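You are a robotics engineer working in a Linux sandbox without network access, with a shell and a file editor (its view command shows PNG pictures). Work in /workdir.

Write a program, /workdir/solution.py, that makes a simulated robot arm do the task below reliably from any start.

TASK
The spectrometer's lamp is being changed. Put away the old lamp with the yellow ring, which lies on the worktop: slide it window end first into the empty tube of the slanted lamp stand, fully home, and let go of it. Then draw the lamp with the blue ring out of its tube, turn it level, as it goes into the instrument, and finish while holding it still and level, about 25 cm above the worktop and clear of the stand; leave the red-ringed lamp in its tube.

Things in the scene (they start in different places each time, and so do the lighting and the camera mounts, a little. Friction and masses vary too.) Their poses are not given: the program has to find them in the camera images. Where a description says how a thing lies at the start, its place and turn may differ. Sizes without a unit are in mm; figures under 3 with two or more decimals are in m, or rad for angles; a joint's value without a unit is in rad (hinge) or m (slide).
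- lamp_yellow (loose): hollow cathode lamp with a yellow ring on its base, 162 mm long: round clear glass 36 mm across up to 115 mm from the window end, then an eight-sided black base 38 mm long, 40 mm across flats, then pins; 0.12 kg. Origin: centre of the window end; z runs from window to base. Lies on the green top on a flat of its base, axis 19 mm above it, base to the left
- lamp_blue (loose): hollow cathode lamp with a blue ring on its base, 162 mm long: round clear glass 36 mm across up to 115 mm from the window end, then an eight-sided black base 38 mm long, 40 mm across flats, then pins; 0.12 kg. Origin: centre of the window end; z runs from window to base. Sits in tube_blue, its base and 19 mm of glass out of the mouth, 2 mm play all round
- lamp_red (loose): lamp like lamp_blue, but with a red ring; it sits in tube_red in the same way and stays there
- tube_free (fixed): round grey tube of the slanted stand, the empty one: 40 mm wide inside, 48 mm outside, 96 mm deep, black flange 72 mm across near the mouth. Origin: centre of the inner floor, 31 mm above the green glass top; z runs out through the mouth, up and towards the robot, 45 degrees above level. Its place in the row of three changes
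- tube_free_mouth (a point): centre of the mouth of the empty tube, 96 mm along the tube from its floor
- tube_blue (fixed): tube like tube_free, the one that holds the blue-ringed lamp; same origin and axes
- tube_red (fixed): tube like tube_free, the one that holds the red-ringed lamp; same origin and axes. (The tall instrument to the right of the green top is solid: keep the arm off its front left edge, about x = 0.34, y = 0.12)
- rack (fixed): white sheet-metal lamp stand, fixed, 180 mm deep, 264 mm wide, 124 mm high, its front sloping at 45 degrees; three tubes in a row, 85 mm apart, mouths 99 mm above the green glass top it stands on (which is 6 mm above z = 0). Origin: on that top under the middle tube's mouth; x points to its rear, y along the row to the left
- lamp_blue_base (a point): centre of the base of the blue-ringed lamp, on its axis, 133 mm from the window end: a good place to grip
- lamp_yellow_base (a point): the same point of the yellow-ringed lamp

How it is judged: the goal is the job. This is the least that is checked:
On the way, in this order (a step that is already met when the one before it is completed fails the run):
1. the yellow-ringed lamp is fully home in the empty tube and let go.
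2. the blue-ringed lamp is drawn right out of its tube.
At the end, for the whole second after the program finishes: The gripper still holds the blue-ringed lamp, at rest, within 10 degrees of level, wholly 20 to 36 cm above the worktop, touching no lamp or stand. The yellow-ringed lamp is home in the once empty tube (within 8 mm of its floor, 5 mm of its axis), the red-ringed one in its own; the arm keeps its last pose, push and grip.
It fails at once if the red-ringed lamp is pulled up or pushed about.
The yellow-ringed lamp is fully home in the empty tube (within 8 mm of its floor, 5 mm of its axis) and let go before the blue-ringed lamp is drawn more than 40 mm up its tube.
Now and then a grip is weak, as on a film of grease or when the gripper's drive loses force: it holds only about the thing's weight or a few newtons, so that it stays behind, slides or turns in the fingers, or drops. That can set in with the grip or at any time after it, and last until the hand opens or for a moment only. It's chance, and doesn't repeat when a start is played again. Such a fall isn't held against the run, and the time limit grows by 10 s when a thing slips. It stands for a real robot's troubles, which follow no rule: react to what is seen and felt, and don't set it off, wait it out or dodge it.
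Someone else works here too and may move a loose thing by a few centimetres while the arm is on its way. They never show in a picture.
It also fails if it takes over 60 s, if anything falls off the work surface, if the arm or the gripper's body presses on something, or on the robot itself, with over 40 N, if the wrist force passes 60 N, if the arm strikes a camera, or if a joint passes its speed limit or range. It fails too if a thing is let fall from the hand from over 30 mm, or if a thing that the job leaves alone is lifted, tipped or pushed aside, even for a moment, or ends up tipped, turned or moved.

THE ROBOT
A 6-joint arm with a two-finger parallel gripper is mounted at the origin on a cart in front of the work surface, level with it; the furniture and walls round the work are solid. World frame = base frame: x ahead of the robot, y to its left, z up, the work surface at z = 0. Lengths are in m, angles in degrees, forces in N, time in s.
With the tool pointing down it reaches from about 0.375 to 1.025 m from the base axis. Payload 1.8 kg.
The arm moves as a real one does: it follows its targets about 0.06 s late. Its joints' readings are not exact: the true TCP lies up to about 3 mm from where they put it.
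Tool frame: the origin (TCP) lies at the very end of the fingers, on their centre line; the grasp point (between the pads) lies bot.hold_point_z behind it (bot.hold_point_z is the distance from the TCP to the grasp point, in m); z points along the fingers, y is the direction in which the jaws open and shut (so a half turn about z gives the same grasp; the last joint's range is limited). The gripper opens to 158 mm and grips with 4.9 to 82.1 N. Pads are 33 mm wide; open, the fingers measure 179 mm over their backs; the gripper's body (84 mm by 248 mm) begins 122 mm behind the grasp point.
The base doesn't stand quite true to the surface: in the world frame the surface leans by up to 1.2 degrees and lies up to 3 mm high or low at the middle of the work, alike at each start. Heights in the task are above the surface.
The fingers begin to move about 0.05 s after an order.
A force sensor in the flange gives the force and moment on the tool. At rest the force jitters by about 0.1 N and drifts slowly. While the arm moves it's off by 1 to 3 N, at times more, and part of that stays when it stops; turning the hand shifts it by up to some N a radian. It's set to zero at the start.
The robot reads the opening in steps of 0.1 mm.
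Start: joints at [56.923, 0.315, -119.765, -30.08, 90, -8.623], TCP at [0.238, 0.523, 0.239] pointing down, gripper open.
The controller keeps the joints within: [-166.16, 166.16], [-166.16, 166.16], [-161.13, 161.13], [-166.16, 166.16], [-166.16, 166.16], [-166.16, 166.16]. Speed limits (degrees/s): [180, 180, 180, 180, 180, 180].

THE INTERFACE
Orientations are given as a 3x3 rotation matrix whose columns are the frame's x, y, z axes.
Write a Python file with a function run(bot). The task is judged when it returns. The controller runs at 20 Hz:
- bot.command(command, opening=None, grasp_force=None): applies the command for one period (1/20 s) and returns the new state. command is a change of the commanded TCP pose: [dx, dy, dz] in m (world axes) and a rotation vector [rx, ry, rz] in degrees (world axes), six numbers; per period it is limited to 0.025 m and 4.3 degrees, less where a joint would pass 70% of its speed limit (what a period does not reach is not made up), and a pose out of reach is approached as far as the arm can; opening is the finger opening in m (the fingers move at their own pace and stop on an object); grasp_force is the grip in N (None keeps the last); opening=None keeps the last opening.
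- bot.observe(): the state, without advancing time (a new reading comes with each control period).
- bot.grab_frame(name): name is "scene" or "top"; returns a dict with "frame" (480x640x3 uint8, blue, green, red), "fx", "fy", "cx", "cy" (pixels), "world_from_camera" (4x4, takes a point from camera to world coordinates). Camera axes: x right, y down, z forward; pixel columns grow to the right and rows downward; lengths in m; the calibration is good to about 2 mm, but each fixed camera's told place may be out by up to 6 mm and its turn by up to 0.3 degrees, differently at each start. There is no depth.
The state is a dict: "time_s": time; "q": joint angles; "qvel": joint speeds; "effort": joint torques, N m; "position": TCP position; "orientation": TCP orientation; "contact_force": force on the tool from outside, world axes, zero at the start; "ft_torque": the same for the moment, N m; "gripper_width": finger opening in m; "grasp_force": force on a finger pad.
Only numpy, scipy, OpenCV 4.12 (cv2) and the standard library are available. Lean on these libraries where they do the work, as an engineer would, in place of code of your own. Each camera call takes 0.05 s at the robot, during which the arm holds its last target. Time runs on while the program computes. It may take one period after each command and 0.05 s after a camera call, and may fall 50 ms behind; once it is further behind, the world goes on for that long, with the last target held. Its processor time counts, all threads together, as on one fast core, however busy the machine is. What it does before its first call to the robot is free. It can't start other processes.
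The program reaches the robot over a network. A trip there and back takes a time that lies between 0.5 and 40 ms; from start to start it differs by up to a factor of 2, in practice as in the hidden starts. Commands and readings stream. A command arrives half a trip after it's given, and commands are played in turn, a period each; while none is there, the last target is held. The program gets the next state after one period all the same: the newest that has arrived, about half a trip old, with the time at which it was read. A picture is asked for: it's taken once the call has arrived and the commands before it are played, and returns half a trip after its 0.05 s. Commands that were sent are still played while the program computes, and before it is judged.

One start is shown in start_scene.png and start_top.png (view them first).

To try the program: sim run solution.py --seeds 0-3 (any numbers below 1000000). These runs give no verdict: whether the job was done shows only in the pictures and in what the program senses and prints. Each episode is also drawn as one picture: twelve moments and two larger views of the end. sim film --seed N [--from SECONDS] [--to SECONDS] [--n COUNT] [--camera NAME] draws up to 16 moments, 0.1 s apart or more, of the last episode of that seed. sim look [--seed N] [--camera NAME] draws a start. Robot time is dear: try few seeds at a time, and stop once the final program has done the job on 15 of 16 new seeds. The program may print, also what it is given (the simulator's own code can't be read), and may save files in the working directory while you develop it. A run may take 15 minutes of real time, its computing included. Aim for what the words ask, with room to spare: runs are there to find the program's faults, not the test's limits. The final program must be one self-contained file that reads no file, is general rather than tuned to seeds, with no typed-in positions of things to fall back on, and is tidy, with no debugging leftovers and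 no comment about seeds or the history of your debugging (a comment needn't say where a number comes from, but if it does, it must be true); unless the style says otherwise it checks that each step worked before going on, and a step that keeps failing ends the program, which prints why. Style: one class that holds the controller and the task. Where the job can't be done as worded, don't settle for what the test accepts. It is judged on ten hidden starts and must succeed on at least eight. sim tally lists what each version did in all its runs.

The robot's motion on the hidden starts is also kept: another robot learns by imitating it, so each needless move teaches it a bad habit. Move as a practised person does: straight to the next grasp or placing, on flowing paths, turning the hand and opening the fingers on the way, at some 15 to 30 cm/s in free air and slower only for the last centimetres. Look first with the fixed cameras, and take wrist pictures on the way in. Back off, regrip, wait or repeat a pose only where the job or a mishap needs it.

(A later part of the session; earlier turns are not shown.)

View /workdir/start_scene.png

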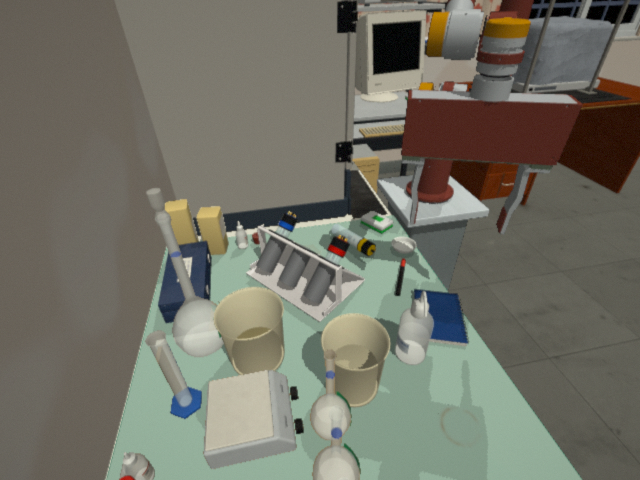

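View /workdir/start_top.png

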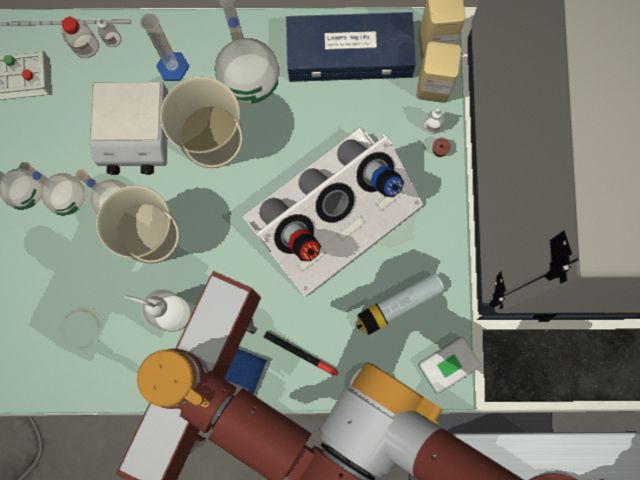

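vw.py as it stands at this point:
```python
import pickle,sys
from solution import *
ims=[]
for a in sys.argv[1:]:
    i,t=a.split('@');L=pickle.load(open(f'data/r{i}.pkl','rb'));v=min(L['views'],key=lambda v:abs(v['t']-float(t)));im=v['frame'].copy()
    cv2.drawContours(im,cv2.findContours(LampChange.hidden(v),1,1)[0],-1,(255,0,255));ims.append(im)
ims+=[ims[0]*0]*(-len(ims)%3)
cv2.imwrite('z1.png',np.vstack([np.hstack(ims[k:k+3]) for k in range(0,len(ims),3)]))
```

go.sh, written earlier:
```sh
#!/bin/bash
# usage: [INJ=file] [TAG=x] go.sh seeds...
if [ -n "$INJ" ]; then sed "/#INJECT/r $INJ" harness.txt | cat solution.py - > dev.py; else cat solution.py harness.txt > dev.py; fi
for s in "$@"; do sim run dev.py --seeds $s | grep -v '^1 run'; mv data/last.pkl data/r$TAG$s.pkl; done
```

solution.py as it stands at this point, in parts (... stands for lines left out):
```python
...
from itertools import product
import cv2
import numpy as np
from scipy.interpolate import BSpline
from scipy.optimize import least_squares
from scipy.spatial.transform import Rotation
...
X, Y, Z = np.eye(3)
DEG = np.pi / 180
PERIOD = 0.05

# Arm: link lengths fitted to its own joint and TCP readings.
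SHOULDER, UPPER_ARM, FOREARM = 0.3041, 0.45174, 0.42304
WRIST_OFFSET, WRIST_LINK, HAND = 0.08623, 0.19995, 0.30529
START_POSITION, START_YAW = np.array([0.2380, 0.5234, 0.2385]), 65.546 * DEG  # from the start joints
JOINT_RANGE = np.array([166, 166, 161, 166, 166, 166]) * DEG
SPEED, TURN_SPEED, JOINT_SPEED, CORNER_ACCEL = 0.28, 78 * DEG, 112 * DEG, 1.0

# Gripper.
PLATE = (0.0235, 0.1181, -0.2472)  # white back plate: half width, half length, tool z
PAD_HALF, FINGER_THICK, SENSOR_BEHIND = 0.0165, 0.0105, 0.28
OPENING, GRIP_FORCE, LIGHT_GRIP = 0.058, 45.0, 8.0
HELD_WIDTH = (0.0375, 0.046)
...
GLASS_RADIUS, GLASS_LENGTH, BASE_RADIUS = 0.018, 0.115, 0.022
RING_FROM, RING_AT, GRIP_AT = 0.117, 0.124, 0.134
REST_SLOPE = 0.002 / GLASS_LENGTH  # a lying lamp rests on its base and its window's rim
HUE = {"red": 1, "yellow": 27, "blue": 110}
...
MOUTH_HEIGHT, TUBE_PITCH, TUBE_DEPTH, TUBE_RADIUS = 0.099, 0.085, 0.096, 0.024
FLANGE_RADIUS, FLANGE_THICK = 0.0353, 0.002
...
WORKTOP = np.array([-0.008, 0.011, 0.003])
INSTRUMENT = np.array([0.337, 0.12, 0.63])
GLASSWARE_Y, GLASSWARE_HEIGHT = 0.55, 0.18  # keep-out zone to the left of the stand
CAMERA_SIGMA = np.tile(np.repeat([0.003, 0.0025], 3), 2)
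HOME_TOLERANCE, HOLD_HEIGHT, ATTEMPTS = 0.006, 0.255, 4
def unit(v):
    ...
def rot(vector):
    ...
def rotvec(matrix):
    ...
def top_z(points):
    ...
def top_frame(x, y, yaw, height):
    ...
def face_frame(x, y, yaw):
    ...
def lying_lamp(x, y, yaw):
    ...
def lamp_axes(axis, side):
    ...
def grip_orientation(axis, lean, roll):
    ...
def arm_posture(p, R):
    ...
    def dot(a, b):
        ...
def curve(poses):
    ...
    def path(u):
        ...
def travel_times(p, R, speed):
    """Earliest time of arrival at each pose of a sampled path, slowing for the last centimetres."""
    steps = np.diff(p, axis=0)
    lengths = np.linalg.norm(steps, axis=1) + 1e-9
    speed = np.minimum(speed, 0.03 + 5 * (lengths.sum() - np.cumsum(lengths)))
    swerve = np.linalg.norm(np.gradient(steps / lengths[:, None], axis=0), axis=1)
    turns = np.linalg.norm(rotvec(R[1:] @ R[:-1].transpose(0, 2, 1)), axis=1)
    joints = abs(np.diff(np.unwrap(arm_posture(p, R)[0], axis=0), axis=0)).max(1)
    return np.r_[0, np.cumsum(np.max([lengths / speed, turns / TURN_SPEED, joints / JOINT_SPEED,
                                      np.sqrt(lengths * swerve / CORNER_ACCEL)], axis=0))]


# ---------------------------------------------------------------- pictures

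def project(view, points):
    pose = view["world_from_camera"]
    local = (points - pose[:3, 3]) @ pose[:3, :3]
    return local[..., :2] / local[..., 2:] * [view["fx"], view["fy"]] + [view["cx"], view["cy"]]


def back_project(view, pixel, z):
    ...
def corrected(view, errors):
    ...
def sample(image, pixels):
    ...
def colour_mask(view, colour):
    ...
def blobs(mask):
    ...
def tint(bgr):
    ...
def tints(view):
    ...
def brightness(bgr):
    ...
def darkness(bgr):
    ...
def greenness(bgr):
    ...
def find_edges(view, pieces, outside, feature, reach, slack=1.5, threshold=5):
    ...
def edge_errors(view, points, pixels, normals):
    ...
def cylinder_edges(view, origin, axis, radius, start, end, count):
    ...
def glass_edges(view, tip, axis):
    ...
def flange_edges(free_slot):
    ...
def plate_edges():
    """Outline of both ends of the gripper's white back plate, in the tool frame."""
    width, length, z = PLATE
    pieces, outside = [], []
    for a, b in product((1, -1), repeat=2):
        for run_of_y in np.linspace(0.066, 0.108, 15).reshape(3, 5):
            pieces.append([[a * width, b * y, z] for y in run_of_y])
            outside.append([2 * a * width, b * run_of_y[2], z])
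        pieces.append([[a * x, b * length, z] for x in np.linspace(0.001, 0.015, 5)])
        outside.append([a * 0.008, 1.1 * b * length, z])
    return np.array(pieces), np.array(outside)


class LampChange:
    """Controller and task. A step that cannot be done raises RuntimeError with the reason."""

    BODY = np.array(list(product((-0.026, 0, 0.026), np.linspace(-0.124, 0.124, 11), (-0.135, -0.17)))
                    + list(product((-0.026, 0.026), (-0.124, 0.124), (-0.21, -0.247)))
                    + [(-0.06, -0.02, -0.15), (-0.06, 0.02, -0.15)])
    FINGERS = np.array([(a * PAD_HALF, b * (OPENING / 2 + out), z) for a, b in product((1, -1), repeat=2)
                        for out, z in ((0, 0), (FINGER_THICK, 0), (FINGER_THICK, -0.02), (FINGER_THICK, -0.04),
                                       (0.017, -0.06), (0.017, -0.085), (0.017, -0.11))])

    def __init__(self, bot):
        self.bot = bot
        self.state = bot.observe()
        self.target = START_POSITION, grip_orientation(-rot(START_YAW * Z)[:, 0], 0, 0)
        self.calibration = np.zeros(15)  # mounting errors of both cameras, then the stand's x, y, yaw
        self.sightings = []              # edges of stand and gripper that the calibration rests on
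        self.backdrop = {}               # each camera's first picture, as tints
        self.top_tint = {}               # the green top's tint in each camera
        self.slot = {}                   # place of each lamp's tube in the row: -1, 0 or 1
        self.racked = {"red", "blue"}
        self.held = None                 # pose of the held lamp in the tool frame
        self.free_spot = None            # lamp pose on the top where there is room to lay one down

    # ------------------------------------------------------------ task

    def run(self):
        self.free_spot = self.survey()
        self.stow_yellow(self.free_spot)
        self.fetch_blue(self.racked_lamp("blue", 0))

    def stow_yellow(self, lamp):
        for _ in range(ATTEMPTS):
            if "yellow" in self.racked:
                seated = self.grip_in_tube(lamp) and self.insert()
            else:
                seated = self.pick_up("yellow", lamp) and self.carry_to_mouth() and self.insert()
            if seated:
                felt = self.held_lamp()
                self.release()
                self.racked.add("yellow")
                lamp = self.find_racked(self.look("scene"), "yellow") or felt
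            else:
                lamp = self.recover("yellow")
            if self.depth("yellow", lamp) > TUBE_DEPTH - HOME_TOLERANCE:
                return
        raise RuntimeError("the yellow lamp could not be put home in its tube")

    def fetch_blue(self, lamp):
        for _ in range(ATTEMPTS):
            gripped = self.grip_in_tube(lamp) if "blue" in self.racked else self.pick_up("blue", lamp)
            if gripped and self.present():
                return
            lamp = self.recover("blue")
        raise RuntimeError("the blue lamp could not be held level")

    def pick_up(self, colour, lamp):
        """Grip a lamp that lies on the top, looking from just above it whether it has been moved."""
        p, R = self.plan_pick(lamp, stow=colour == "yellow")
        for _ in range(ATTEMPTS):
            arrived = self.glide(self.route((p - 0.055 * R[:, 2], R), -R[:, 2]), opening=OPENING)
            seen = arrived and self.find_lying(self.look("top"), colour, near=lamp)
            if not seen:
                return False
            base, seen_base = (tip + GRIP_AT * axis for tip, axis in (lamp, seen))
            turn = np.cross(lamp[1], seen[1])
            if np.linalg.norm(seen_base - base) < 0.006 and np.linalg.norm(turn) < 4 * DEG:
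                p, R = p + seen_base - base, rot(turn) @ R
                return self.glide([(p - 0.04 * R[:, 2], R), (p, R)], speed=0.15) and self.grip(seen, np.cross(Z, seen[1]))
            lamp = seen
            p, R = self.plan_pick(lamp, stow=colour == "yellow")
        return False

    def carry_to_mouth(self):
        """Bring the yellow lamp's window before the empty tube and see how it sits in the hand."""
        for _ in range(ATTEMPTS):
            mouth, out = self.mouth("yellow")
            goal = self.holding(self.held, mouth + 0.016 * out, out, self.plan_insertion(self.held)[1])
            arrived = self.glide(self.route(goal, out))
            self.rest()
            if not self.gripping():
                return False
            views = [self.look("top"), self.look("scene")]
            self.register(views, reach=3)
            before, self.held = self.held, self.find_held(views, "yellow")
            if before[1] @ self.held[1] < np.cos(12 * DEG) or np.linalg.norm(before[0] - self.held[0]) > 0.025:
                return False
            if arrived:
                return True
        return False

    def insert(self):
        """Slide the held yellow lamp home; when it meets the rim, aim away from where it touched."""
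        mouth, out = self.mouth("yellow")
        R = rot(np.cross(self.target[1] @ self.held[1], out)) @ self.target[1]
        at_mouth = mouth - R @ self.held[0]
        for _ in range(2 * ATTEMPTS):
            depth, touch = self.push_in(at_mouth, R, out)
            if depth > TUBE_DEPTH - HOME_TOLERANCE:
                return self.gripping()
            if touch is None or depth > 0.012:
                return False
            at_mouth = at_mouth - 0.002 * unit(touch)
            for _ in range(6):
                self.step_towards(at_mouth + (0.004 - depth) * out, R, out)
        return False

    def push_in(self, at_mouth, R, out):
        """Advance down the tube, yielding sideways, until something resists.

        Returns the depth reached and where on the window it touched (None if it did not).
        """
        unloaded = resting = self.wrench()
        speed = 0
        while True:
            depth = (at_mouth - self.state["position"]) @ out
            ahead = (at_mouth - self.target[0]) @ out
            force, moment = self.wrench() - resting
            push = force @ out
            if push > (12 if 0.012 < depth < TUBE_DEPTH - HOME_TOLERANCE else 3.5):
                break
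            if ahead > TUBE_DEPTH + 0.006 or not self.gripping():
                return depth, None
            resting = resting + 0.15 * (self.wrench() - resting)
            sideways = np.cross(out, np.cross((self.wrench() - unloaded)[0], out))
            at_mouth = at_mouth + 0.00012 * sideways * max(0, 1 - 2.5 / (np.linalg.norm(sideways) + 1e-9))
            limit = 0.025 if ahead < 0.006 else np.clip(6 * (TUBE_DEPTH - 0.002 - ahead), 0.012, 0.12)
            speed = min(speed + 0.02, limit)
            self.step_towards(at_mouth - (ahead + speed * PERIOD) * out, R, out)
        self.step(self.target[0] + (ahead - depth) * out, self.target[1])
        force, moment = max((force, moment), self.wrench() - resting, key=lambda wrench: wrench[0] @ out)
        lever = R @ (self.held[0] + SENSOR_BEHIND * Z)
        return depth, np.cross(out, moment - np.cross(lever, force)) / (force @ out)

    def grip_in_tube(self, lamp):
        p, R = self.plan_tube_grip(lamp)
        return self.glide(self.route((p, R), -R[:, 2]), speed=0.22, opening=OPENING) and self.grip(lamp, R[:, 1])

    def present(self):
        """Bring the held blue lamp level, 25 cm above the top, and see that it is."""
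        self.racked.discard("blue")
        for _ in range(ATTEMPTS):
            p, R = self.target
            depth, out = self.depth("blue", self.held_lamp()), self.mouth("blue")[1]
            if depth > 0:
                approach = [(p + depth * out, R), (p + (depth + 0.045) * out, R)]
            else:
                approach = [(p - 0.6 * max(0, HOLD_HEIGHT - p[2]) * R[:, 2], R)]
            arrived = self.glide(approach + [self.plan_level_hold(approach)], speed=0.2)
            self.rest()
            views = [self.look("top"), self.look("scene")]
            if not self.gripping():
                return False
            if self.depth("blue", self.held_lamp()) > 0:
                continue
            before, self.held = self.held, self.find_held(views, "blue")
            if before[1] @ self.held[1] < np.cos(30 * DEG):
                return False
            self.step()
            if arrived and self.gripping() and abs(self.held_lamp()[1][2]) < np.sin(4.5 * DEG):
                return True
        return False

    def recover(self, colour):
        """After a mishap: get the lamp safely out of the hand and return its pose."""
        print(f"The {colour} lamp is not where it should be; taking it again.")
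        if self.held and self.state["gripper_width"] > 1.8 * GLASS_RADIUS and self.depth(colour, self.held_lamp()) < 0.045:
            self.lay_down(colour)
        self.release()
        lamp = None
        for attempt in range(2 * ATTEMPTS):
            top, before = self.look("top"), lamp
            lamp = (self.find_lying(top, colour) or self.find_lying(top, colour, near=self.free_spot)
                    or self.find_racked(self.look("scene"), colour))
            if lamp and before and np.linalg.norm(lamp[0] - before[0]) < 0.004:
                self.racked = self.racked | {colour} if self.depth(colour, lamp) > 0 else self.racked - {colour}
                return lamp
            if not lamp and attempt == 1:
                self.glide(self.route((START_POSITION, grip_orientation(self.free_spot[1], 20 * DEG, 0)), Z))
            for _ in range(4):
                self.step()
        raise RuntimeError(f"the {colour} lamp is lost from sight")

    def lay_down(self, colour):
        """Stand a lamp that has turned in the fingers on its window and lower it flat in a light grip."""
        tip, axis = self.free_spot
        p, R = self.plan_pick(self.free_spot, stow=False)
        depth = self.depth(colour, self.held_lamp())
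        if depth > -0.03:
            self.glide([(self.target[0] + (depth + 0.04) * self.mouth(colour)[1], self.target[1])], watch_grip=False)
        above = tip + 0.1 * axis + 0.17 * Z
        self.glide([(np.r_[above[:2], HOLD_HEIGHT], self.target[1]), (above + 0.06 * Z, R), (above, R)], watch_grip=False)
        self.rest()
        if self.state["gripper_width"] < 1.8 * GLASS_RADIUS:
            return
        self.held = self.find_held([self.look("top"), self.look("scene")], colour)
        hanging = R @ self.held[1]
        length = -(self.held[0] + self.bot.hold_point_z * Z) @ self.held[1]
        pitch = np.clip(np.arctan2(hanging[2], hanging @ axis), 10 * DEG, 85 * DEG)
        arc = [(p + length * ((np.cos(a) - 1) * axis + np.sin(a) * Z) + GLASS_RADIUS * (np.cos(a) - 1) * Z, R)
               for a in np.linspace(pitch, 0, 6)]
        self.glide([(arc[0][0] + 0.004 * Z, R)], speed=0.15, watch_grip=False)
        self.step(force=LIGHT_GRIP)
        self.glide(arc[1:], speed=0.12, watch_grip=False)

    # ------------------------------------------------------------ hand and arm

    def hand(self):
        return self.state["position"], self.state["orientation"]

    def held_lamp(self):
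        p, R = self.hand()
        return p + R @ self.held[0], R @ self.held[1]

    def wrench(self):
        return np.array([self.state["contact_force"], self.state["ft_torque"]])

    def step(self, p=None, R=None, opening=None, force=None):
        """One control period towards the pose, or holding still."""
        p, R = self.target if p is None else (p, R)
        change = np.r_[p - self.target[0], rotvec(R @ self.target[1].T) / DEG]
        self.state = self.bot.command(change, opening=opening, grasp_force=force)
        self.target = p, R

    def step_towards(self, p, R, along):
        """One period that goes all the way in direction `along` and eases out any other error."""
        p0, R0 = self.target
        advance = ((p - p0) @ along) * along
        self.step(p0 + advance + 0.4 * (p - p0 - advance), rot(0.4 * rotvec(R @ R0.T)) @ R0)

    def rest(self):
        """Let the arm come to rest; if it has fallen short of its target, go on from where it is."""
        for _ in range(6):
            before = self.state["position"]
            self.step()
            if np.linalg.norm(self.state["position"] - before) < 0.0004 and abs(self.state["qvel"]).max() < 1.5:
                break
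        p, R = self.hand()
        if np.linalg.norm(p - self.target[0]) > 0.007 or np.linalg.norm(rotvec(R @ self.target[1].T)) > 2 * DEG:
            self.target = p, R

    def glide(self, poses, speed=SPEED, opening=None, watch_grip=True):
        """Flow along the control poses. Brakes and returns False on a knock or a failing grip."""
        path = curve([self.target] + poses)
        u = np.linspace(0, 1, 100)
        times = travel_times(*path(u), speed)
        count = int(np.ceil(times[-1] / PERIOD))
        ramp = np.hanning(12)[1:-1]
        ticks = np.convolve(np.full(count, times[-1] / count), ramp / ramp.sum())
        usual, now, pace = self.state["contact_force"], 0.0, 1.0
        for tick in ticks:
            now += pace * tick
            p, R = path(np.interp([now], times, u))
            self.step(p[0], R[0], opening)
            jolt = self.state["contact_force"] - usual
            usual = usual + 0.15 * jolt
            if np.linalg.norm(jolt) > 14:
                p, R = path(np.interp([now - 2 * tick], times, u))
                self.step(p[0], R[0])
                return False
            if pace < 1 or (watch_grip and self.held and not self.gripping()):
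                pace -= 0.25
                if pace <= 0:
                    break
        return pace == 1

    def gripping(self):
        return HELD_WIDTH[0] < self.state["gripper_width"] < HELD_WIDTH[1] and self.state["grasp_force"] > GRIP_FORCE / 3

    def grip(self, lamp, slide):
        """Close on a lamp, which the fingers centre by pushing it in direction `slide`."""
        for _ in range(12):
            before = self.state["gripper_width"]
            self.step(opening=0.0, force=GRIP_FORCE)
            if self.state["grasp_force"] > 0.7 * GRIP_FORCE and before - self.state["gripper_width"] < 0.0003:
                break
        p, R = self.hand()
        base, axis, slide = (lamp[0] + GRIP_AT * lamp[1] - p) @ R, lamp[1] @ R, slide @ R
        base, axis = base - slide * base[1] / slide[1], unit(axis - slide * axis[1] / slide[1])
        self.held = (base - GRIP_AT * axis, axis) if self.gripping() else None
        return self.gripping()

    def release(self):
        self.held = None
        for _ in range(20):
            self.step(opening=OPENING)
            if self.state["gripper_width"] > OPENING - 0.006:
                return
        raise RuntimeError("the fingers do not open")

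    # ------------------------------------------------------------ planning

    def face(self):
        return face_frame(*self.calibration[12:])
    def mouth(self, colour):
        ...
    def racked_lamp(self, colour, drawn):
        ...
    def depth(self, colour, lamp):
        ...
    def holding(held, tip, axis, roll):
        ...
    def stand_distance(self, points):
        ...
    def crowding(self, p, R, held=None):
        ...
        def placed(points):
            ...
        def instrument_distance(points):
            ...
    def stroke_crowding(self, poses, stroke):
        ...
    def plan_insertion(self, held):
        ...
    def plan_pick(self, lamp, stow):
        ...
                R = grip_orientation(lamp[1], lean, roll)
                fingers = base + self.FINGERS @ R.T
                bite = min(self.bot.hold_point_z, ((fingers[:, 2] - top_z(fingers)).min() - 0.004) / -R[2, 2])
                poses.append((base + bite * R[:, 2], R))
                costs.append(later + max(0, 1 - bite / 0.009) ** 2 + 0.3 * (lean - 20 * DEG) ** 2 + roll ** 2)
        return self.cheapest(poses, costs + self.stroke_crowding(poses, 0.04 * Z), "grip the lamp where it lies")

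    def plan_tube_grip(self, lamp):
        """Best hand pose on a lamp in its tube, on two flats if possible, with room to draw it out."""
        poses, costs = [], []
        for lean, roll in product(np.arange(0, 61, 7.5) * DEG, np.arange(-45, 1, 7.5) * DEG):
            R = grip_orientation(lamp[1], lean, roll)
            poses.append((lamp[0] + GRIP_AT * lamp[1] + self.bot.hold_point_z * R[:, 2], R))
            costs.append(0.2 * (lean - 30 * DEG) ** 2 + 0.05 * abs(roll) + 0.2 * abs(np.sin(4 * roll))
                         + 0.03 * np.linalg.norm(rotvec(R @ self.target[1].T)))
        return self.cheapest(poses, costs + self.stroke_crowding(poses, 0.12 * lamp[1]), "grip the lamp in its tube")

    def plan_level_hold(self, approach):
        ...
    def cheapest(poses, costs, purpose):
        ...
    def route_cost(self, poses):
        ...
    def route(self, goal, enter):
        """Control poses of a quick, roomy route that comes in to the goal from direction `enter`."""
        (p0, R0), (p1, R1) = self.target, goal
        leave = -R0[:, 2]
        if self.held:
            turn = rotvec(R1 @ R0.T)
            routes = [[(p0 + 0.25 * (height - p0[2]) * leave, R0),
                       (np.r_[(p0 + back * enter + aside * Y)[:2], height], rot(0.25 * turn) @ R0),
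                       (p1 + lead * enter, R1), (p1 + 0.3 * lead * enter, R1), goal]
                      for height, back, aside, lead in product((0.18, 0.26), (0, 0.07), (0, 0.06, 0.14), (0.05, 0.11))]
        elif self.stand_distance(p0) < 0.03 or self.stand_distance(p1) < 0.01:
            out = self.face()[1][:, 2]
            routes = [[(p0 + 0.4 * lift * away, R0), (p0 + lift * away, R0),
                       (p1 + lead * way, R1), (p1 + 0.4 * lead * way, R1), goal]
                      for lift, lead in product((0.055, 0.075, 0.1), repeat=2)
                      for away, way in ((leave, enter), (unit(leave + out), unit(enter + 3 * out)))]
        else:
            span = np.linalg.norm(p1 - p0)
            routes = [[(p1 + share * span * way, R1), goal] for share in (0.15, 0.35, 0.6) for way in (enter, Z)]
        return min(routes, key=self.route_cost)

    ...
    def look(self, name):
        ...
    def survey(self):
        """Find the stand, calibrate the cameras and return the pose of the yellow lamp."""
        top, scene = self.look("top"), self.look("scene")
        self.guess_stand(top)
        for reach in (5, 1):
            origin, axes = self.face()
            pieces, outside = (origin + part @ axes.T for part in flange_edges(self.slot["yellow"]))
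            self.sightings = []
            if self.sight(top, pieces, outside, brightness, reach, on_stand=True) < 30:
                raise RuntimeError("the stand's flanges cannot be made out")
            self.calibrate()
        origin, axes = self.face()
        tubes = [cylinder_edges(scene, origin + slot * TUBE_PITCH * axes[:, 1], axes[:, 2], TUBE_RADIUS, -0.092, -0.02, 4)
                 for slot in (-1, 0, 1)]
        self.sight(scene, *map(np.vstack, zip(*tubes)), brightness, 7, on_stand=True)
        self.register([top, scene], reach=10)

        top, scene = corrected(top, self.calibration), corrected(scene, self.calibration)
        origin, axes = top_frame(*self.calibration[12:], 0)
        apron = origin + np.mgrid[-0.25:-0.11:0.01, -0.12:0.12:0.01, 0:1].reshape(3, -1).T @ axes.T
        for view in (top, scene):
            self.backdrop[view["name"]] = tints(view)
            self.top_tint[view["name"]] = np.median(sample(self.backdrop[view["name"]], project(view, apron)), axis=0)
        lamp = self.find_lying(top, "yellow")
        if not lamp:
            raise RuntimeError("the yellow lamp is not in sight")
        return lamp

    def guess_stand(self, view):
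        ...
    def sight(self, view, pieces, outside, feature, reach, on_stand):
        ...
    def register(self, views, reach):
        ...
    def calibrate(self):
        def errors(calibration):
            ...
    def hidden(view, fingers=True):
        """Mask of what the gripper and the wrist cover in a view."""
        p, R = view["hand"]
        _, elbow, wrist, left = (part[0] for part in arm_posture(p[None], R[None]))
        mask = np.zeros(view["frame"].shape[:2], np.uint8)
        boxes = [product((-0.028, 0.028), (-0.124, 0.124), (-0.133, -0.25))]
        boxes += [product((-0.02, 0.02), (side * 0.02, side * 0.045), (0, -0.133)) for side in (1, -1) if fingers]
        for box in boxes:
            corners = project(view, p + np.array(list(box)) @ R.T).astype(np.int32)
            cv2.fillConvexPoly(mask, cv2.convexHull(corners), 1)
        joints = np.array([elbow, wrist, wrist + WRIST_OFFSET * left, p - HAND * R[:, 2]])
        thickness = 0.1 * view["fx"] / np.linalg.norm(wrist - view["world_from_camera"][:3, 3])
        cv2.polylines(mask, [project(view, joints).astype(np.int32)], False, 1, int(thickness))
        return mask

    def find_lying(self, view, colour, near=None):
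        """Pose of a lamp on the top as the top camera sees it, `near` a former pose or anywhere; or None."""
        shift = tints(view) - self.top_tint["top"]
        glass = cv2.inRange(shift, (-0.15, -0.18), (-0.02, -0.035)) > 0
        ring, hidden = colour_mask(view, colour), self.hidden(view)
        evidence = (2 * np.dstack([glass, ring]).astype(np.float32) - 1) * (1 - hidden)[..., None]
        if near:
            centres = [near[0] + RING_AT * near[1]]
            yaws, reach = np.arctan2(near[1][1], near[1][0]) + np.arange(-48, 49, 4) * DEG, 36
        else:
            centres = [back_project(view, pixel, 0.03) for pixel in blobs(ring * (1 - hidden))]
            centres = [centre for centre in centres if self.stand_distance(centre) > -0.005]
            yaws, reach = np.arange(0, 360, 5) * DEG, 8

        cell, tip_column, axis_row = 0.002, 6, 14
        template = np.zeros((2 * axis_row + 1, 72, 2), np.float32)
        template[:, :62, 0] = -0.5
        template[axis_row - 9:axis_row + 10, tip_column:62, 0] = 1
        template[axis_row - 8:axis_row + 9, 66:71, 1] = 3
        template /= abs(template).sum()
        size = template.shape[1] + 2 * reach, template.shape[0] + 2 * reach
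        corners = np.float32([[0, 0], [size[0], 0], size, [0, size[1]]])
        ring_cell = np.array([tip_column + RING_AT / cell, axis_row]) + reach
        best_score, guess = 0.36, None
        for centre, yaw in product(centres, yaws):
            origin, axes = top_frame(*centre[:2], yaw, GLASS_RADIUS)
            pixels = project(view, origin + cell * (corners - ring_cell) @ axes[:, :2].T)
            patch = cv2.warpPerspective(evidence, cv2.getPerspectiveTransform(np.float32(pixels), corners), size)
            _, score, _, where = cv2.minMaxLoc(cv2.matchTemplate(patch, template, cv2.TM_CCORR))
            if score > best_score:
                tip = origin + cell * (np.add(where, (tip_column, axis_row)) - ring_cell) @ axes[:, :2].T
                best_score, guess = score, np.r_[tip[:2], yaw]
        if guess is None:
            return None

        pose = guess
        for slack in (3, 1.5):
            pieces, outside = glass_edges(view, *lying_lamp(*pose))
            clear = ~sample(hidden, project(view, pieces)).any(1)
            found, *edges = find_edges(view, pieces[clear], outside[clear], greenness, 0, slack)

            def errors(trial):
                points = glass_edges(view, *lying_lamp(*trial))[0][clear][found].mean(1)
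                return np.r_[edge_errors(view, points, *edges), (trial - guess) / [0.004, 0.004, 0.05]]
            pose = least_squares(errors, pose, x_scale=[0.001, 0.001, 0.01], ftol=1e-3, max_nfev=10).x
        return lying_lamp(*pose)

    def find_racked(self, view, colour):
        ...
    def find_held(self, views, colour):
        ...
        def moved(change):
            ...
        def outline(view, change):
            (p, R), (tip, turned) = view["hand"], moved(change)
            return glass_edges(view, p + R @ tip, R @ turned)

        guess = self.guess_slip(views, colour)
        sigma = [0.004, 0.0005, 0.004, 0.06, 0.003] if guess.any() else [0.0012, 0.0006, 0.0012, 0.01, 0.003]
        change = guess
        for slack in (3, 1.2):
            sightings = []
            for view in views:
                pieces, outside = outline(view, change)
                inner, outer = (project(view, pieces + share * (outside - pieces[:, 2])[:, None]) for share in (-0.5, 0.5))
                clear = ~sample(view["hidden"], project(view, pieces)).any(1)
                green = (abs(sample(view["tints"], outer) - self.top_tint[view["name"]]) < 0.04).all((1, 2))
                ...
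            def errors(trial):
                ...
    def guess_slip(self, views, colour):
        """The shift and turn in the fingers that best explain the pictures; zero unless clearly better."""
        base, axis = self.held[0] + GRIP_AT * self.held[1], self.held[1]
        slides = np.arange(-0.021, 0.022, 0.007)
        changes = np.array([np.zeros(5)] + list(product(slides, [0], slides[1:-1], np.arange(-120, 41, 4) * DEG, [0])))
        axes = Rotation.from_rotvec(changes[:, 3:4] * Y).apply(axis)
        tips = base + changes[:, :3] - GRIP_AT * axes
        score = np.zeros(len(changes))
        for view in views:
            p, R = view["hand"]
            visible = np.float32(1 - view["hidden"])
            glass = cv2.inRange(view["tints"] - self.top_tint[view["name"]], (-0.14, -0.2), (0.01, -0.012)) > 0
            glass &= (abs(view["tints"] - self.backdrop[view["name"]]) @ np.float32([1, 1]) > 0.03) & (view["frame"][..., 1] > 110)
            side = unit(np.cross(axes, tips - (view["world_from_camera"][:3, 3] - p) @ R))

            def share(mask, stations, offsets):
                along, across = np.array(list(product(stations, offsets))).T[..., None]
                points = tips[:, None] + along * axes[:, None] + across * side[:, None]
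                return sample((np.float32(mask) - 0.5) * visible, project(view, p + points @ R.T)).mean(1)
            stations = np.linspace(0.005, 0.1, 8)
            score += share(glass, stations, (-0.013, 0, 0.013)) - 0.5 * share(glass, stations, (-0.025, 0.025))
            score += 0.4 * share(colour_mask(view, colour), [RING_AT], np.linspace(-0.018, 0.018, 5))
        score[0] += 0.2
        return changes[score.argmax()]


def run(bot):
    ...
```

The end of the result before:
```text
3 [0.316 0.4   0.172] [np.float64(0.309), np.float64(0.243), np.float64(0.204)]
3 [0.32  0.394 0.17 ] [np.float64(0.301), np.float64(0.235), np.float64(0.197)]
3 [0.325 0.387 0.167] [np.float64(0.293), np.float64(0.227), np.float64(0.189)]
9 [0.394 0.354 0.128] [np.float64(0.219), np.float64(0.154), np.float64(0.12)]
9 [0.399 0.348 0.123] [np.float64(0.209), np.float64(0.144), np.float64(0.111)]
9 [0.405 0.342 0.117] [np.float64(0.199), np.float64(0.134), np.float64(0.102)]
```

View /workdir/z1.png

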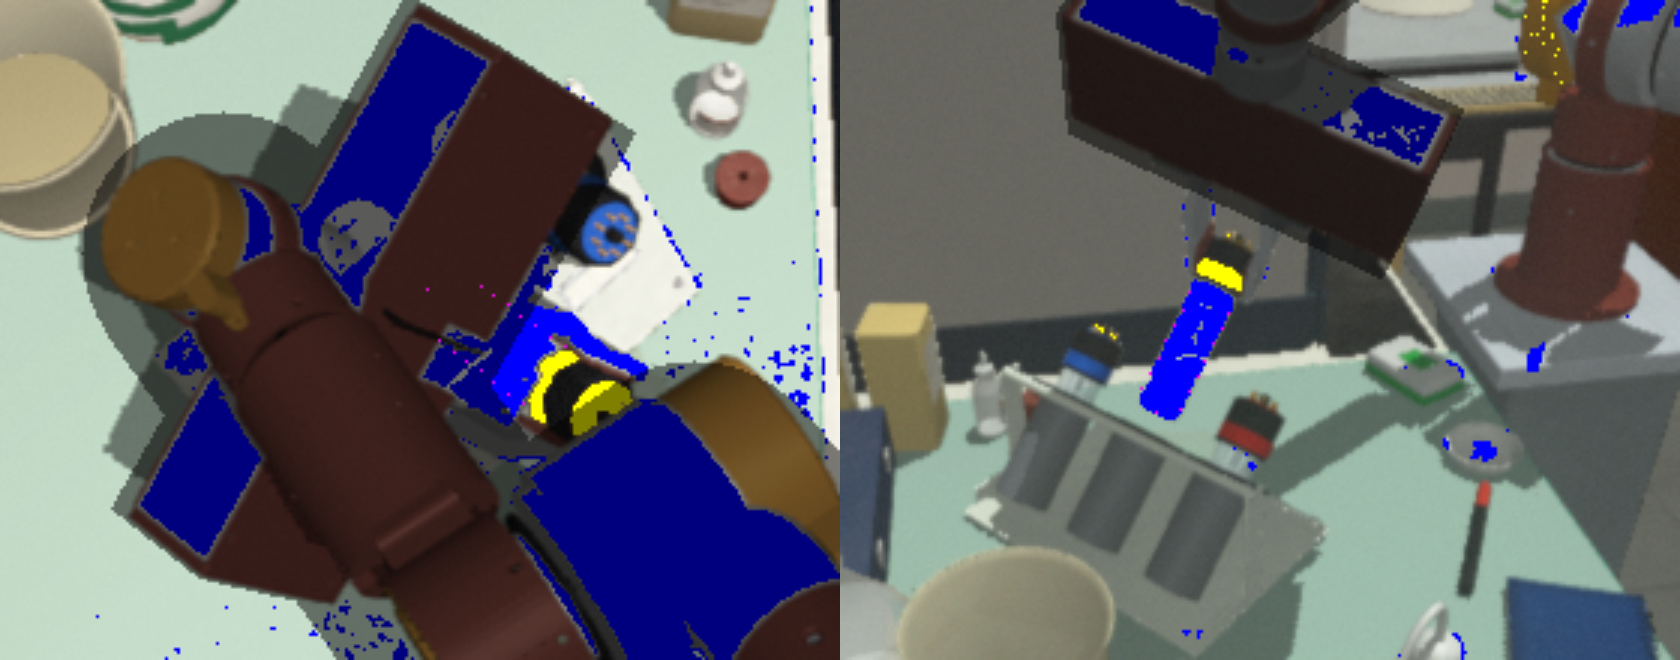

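```bash
cd /workdir; python3 - <<'E'
exec(open('p.py').read())
between('''    return np.r_[0, np.cumsum(np.max(''',"\n\n# ---------------------------------------------------------------- pictures",'''    speeds = lengths / np.max([lengths / speed, turns / TURN_SPEED, joints / JOINT_SPEED,
                               np.sqrt(lengths * swerve / ACCELERATION)], axis=0)
    speeds = np.sqrt((speeds ** 2 + 2 * ACCELERATION * abs(covered - covered[:, None])).min(1))
    return np.r_[0, np.cumsum(lengths / speeds)]
''')
rep("    speed = np.minimum(speed, 0.03 + 5 * (lengths.sum() - np.cumsum(lengths)))","    covered = np.cumsum(lengths)\n    speed = np.minimum(speed, 0.035 + 6 * (covered[-1] - covered))")
rep("CORNER_ACCEL","ACCELERATION")
rep('''            def share(mask, stations, offsets):
                along, across = np.array(list(product(stations, offsets))).T[..., None]
                points = tips[:, None] + along * axes[:, None] + across * side[:, None]
''','''            def share(mask, stations, offsets, raised=0):
                along, across = np.array(list(product(stations, offsets))).T[..., None]
                points = (tips + raised * np.cross(axes, side))[:, None] + along * axes[:, None] + across * side[:, None]
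''')
rep("np.linspace(-0.018, 0.018, 5))\n        score[0] += 0.2\n","np.linspace(-0.012, 0.012, 5), raised=0.02)\n        score -= 0.15 * changes.any(1) + 4 * np.linalg.norm(changes[:, :3], axis=1)\n")
rep("self.route((p - 0.055 * R[:, 2], R), -R[:, 2]), opening","self.route(self.plan_hover(lamp, p, R), -R[:, 2]), opening")
rep('''                return self.glide([(p - 0.04 * R[:, 2], R), (p, R)], speed=0.15) and self.grip(seen, np.cross(Z, seen[1]))''','''                self.free_spot, self.picked_at = seen, (p, R)
                return self.glide([(p - 0.04 * R[:, 2], R), (p, R)], speed=0.15) and self.grip(seen, np.cross(Z, seen[1]))''')
rep('''room to lay one down
''','''room to lay one down
        self.picked_at = None            # the hand pose that goes with it
''')
rep('''        self.backdrop = {}               # each camera's first picture, as tints''','''        self.first_view = {}             # each camera's first picture''')
rep('''            self.backdrop[view["name"]] = tints(view)
''','''            view["tints"] = tints(view)
            self.first_view[view["name"]] = view
''')
rep('''sample(self.backdrop[view["name"]],''','''sample(view["tints"],''')
rep('''            glass &= (abs(view["tints"] - self.backdrop[view["name"]]) @ np.float32([1, 1]) > 0.03) & (view["frame"][..., 1] > 110)''','''            glass &= abs(view["tints"] - self.first_view[view["name"]]["tints"]) @ np.float32([1, 1]) > 0.03
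            glass &= view["frame"][..., 1] > 110''')
rep('''    def plan_tube_grip(''','''    def plan_hover(self, lamp, p, R):
        """A pose just short of the grip from which the top camera still sees half of the glass."""
        view = self.first_view["top"]
        glass = project(view, glass_edges(view, *lamp)[0])
        for back in np.arange(0, 0.1, 0.012):
            hover = p - 0.055 * R[:, 2] + back * (lamp[1] + 0.2 * Z), R
            if sample(self.hidden({**view, "hand": hover}), glass).mean() < 0.45:
                break
        return hover

    def plan_tube_grip(''')
rep("thickness = 0.1 *","thickness = 0.09 *")
rep("best_score, guess = 0.36, None","best_score, guess = 0.2 if near else 0.36, None")
between("        for _ in range(ATTEMPTS):\n            mouth, out = self.mouth(\"yellow\")\n            goal","    def insert(",'''        def goal():
            mouth, out = self.mouth("yellow")
            return self.holding(self.held, mouth + 0.016 * out, out, roll)

        roll = self.plan_insertion(self.held)[1]
        for _ in range(ATTEMPTS):
            arrived = self.glide(self.route(goal(), self.mouth("yellow")[1]))
            self.rest()
            if arrived or not self.firm():
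                break
        if not (arrived and self.gripping()):
            return False
        views = [self.look("top"), self.look("scene")]
        self.register(views, reach=3)
        before, self.held = self.held, self.find_held(views, "yellow")
        if np.linalg.norm(before[0] - self.held[0]) < 0.005:
            return True
        cost, roll = self.plan_insertion(self.held)
        gripped_at = -(self.held[0] + self.bot.hold_point_z * Z) @ self.held[1]
        if cost > 0.5 or before[1] @ self.held[1] < np.cos(10 * DEG) or abs(gripped_at - GRIP_AT) > 0.01:
            return False
        return self.glide([goal()])

''')
rep("if touch is None or depth > 0.012:","if touch is None or depth > 0.012 or not self.gripping():")
rep("if push > (12 if 0.012 < depth < TUBE_DEPTH - HOME_TOLERANCE else 3.5):","if push > (3.5 if -0.008 < depth < 0.012 or depth > TUBE_DEPTH - HOME_TOLERANCE else 12):")
rep('''        self.step(p0 + advance + 0.4 * (p - p0 - advance), rot(0.4 * rotvec(R @ R0.T)) @ R0)''','''        self.step(p0 + advance + 0.3 * (p - p0 - advance), rot(0.3 * rotvec(R @ R0.T)) @ R0)''')
rep('''        return self.glide(self.route((p, R), -R[:, 2]), speed=0.22, opening=OPENING) and self.grip(lamp, R[:, 1])''','''        astride = np.linalg.norm(np.cross(p - self.target[0], lamp[1])) < 0.005
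        route = [(p, R)] if astride else self.route((p, R), -R[:, 2])
        return self.glide(route, speed=0.22, opening=OPENING) and self.grip(lamp, R[:, 1])''')
rep('''            views = [self.look("top"), self.look("scene")]
            if not self.gripping():
                return False
            if self.depth("blue", self.held_lamp()) > 0:
                continue
            before, self.held = self.held, self.find_held(views, "blue")''','''            if not self.firm():
                return False
            if self.depth("blue", self.held_lamp()) > 0:
                continue
            before, self.held = self.held, self.find_held([self.look("top"), self.look("scene")], "blue")''')
rep("if arrived and self.gripping() and abs","if arrived and self.firm() and abs")
between("    def recover(","    # ------------------------------------------------------------ hand and arm",'''    def recover(self, colour):
        """After a mishap: get the lamp safely out of the hand and return its pose."""
        print(f"The {colour} lamp has slipped or was missed; taking it again.")
        depth = self.depth(colour, self.held_lamp()) if self.held else TUBE_DEPTH * (colour in self.racked)
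        in_tube = depth > 0.012
        lamp = None
        if self.held and self.gripping():
            if in_tube:
                self.step(force=LIGHT_GRIP)
                p, R = self.target
                self.glide([(p - (TUBE_DEPTH - 0.004 - depth) * self.mouth(colour)[1], R)], speed=0.1, watch_grip=False)
            elif self.lay_down(colour):
                lamp = self.free_spot
        self.release()
        if in_tube:
            lamp = self.settled(lambda: self.find_racked(self.look("scene"), colour))
        lamp = lamp or self.search(colour)
        self.racked = self.racked | {colour} if self.depth(colour, lamp) > 0 else self.racked - {colour}
        return lamp

    def search(self, colour):
        """Find a lost lamp with the top camera, moving the arm out of its view if need be."""
        def find():
            view = self.look("top")
            return self.find_lying(view, colour) or self.find_racked(view, colour)

        lamp = self.settled(find)
        if not lamp:
            self.glide(self.route((START_POSITION, grip_orientation(self.free_spot[1], 20 * DEG, 0)), Z))
            lamp = self.settled(find)
        if not lamp:
            raise RuntimeError(f"the {colour} lamp is lost from sight")
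        return lamp

    def settled(self, find):
        """The pose that `find` gives once the lamp has stopped sliding or rolling, or None."""
        lamp = find()
        for _ in range(10):
            for _ in range(3):
                self.step()
            before, lamp = lamp, find()
            if not lamp or (before and np.linalg.norm(lamp[0] - before[0]) < 0.003):
                break
        return lamp

    def lay_down(self, colour):
        """Put the held lamp back on the top: window first, then lowering its base in a light grip."""
        axis, (p, R) = self.free_spot[1], self.picked_at
        arc = [(p, R)]
        if np.linalg.norm(self.target[0] - p) > 0.07:
            depth, out = self.depth(colour, self.held_lamp()), self.mouth(colour)[1]
            away = [(self.target[0] + (depth + 0.08) * out, self.target[1])] if depth > -0.06 else []
            above = p - 0.04 * axis + 0.17 * Z, R
            self.glide(min((away + [(above[0] + lift * Z + aside * Y, rot(0.3 * rotvec(self.target[1] @ R.T)) @ R), above]
                            for lift, aside in product((0, 0.08), (0, 0.06, 0.14))), key=self.route_cost), watch_grip=False)
            if not self.gripping():
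                return False
            self.held = self.find_held([self.look("top"), self.look("scene")], colour)
            hanging = R @ self.held[1]
            length = -(self.held[0] + self.bot.hold_point_z * Z) @ self.held[1]
            pitch = np.clip(np.arctan2(hanging[2], hanging @ axis), 10 * DEG, 85 * DEG)
            arc = [(p + length * ((np.cos(a) - 1) * axis + np.sin(a) * Z) + GLASS_RADIUS * (np.cos(a) - 1) * Z, R)
                   for a in np.linspace(pitch, 0, 6)]
            self.glide([(arc.pop(0)[0] + 0.004 * Z, R)], speed=0.2, watch_grip=False)
        self.step(force=LIGHT_GRIP)
        return self.glide(arc, speed=0.12, watch_grip=False) and self.gripping()

''')
between('''        for _ in range(6):
            before = self.state["position"]''',"    def glide(",'''        for _ in range(20):
            before = self.state["position"]
            self.step()
            p, R = self.hand()
            if (np.linalg.norm(p - before) < 0.0005 and np.linalg.norm(p - self.target[0]) < 0.004
                    and np.linalg.norm(rotvec(R @ self.target[1].T)) < DEG):
                return
        self.target = self.hand()

''')
rep("self.held and not self.gripping()):","self.held and not self.firm()):")
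rep(''' and self.state["grasp_force"] > GRIP_FORCE / 3
''','''

    def firm(self):
        return self.gripping() and self.state["grasp_force"] > GRIP_FORCE / 2
''')
rep("if self.gripping() else None\n        return self.gripping()","if self.gripping() else None\n        return self.firm()")
rep('''            routes = [[(p1 + share * span * way, R1), goal] for share in (0.15, 0.35, 0.6) for way in (enter, Z)]''','''            rise = [(p0 + min(0.5 * span, 0.1) * leave, R0)] if p0[2] < p1[2] - 0.03 else []
            routes = [rise + [(p1 + share * span * way, R1), goal] for share in (0.15, 0.35, 0.6) for way in (enter, Z)]
            routes.append(rise + [goal])''')
save()
E
sed -i 's/if show:print/if show and not(n=="guess_slip" and not r.any()):print/' harness.txt; ./go.sh 1 3 9 14
```

```text
seed 1: ran (14.12 s, 0.36 s of it while the program computed)
  peaks (forces smoothed over 0.04 s; joint_speed as a share of its limit): {'wrist_N': 7.82, 'joint_speed': 0.61}
  printed:
     0.12- 0.12 find_lying (array([0.4673, 0.1827, 0.0193]), array([-0.8942,  0.4467,  0.0295])) w=157.9
     2.33- 2.33 find_lying (array([0.4673, 0.1827, 0.0193]), array([-0.8939,  0.4473,  0.0295])) w=58.0
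     0.12- 3.59 pick_up True w=40.0
     5.97- 5.97 find_held (array([ 0.1302, -0.    ,  0.019 ]), array([-0.9735,  0.0005, -0.2285])) w=40.0
     3.59- 5.97 carry_to_mouth True w=40.0
     5.97- 8.19 push_in (np.float64(0.09284036602535602), array([ 0.0053, -0.0206, -0.0102])) w=40.0
     5.97- 8.19 insert True w=40.0
     8.41- 8.41 find_racked (array([0.5009, 0.4853, 0.0369]), array([-0.5285, -0.4922,  0.6917])) w=56.5
     8.41-10.66 grip_in_tube True w=41.6
    12.75-12.75 find_held (array([0.1201, 0.0011, 0.0446]), array([-0.9143, -0.0017, -0.405 ])) w=39.8
    10.66-12.80 present True w=39.8
    {'blue': -1, 'red': 0, 'yellow': 1}
seed 1 drawn, picture: /workdir/pics/film_27_1.png
seed 3: ran (16.77 s, 0.44 s of it while the program computed)
  peaks (forces smoothed over 0.04 s; joint_speed as a share of its limit): {'wrist_N': 8.99, 'joint_speed': 0.55}; upsets: ['lamp_yellow was moved 25 mm at 1.6 s']
  printed:
     0.13- 0.13 find_lying (array([0.4205, 0.1531, 0.0193]), array([-0.2045,  0.9784,  0.0298])) w=157.9
     2.92- 2.92 find_lying (array([0.4079, 0.1745, 0.0197]), array([-0.2167,  0.9758,  0.0299])) w=58.0
     3.93- 3.93 find_lying (array([0.4084, 0.1746, 0.0197]), array([-0.2237,  0.9742,  0.0299])) w=58.0
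     0.13- 5.39 pick_up True w=40.4
     8.58- 8.58 find_held (array([ 0.133 ,  0.0002, -0.0225]), array([-0.9965,  0.    ,  0.0839])) w=40.4
     5.39- 8.58 carry_to_mouth True w=40.4
     8.58-11.10 push_in (np.float64(0.09622882299612431), array([ 0.0064, -0.0096, -0.0011])) w=40.4
     8.58-11.10 insert True w=40.4
    11.32-11.32 find_racked None w=56.6
    11.32-13.17 grip_in_tube True w=39.8
    15.36-15.36 find_held (array([0.1279, 0.0008, 0.0236]), array([-0.9649, -0.0007, -0.2628])) w=39.8
    13.17-15.46 present True w=39.8
    {'blue': 0, 'red': 1, 'yellow': -1}
seed 3 drawn, picture: /workdir/pics/film_28_3.png
seed 9: ran (16.52 s, 0.39 s of it while the program computed)
  peaks (forces smoothed over 0.04 s; joint_speed as a share of its limit): {'wrist_N': 6.46, 'joint_speed': 0.63}; upsets: ['lamp_yellow was moved 22 mm at 2.1 s']
  printed:
     0.14- 0.14 find_lying (array([0.4898, 0.1904, 0.0192]), array([-0.4073,  0.9128,  0.0307])) w=157.9
     2.79- 2.79 find_lying (array([0.4706, 0.1798, 0.0192]), array([-0.4103,  0.9114,  0.0307])) w=58.0
     3.67- 3.67 find_lying (array([0.4707, 0.1797, 0.0192]), array([-0.4101,  0.9115,  0.0307])) w=58.0
     0.14- 4.93 pick_up True w=41.0
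     7.84- 7.84 find_held (array([ 0.1323, -0.0005,  0.0046]), array([-0.9949,  0.0005, -0.1013])) w=39.8
     4.93- 7.84 carry_to_mouth True w=39.8
     7.84-10.21 push_in (np.float64(0.09396158526991977), array([0.0095, 0.0017, 0.0088])) w=39.8
     7.84-10.21 insert True w=39.8
    10.49-10.49 find_racked None w=57.6
    10.49-12.99 grip_in_tube True w=39.8
    15.14-15.14 find_held (array([ 0.0804, -0.0001,  0.0934]), array([-0.6064,  0.    , -0.7951])) w=39.8
    12.99-15.19 present True w=39.8
    {'blue': -1, 'red': 0, 'yellow': 1}
seed 9 drawn, picture: /workdir/pics/film_29_9.png
seed 14: ran (14.39 s, 0.29 s of it while the program computed)
  peaks (forces smoothed over 0.04 s; joint_speed as a share of its limit): {'wrist_N': 12.0, 'joint_speed': 0.57}
  printed:
     0.12- 0.12 find_lying (array([0.4377, 0.2528, 0.0203]), array([-0.7671,  0.6408,  0.0306])) w=157.9
     2.41- 2.41 find_lying (array([0.4377, 0.2528, 0.0203]), array([-0.7669,  0.641 ,  0.0306])) w=58.0
     0.12- 3.67 pick_up True w=40.0
     6.31- 6.31 find_held (array([ 0.1251, -0.0001,  0.0347]), array([-0.9392,  0.0003, -0.3435])) w=40.0
     3.67- 6.31 carry_to_mouth True w=40.0
     6.31- 8.72 push_in (np.float64(0.09457986246831226), array([ 0.0067, -0.0072,  0.0001])) w=40.0
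     6.31- 8.72 insert True w=40.0
     8.94- 8.94 find_racked (array([0.6055, 0.3922, 0.035 ]), array([-0.5355, -0.4844,  0.6918])) w=56.6
     8.94-10.84 grip_in_tube True w=41.6
    13.03-13.03 find_held (array([0.1329, 0.0003, 0.0085]), array([-0.991 ,  0.0007, -0.1338])) w=41.6
    10.84-13.07 present True w=41.6
    {'blue': -1, 'red': 1, 'yellow': 0}
seed 14 drawn, picture: /workdir/pics/film_30_14.png
```

View /workdir/pics/film_28_3.png

```bash
cd /workdir; python3 vw.py 3@2.92 3@11.32 9@10.49; python3 -c "
import cv2;im=cv2.imread('z1.png');import numpy as np
cv2.imwrite('z1.png',cv2.resize(np.hstack([im[180:380,300:500],im[130:330,840:1040],im[130:330,1480:1680]]),None,fx=3,fy=3))"
```

View /workdir/z1.png

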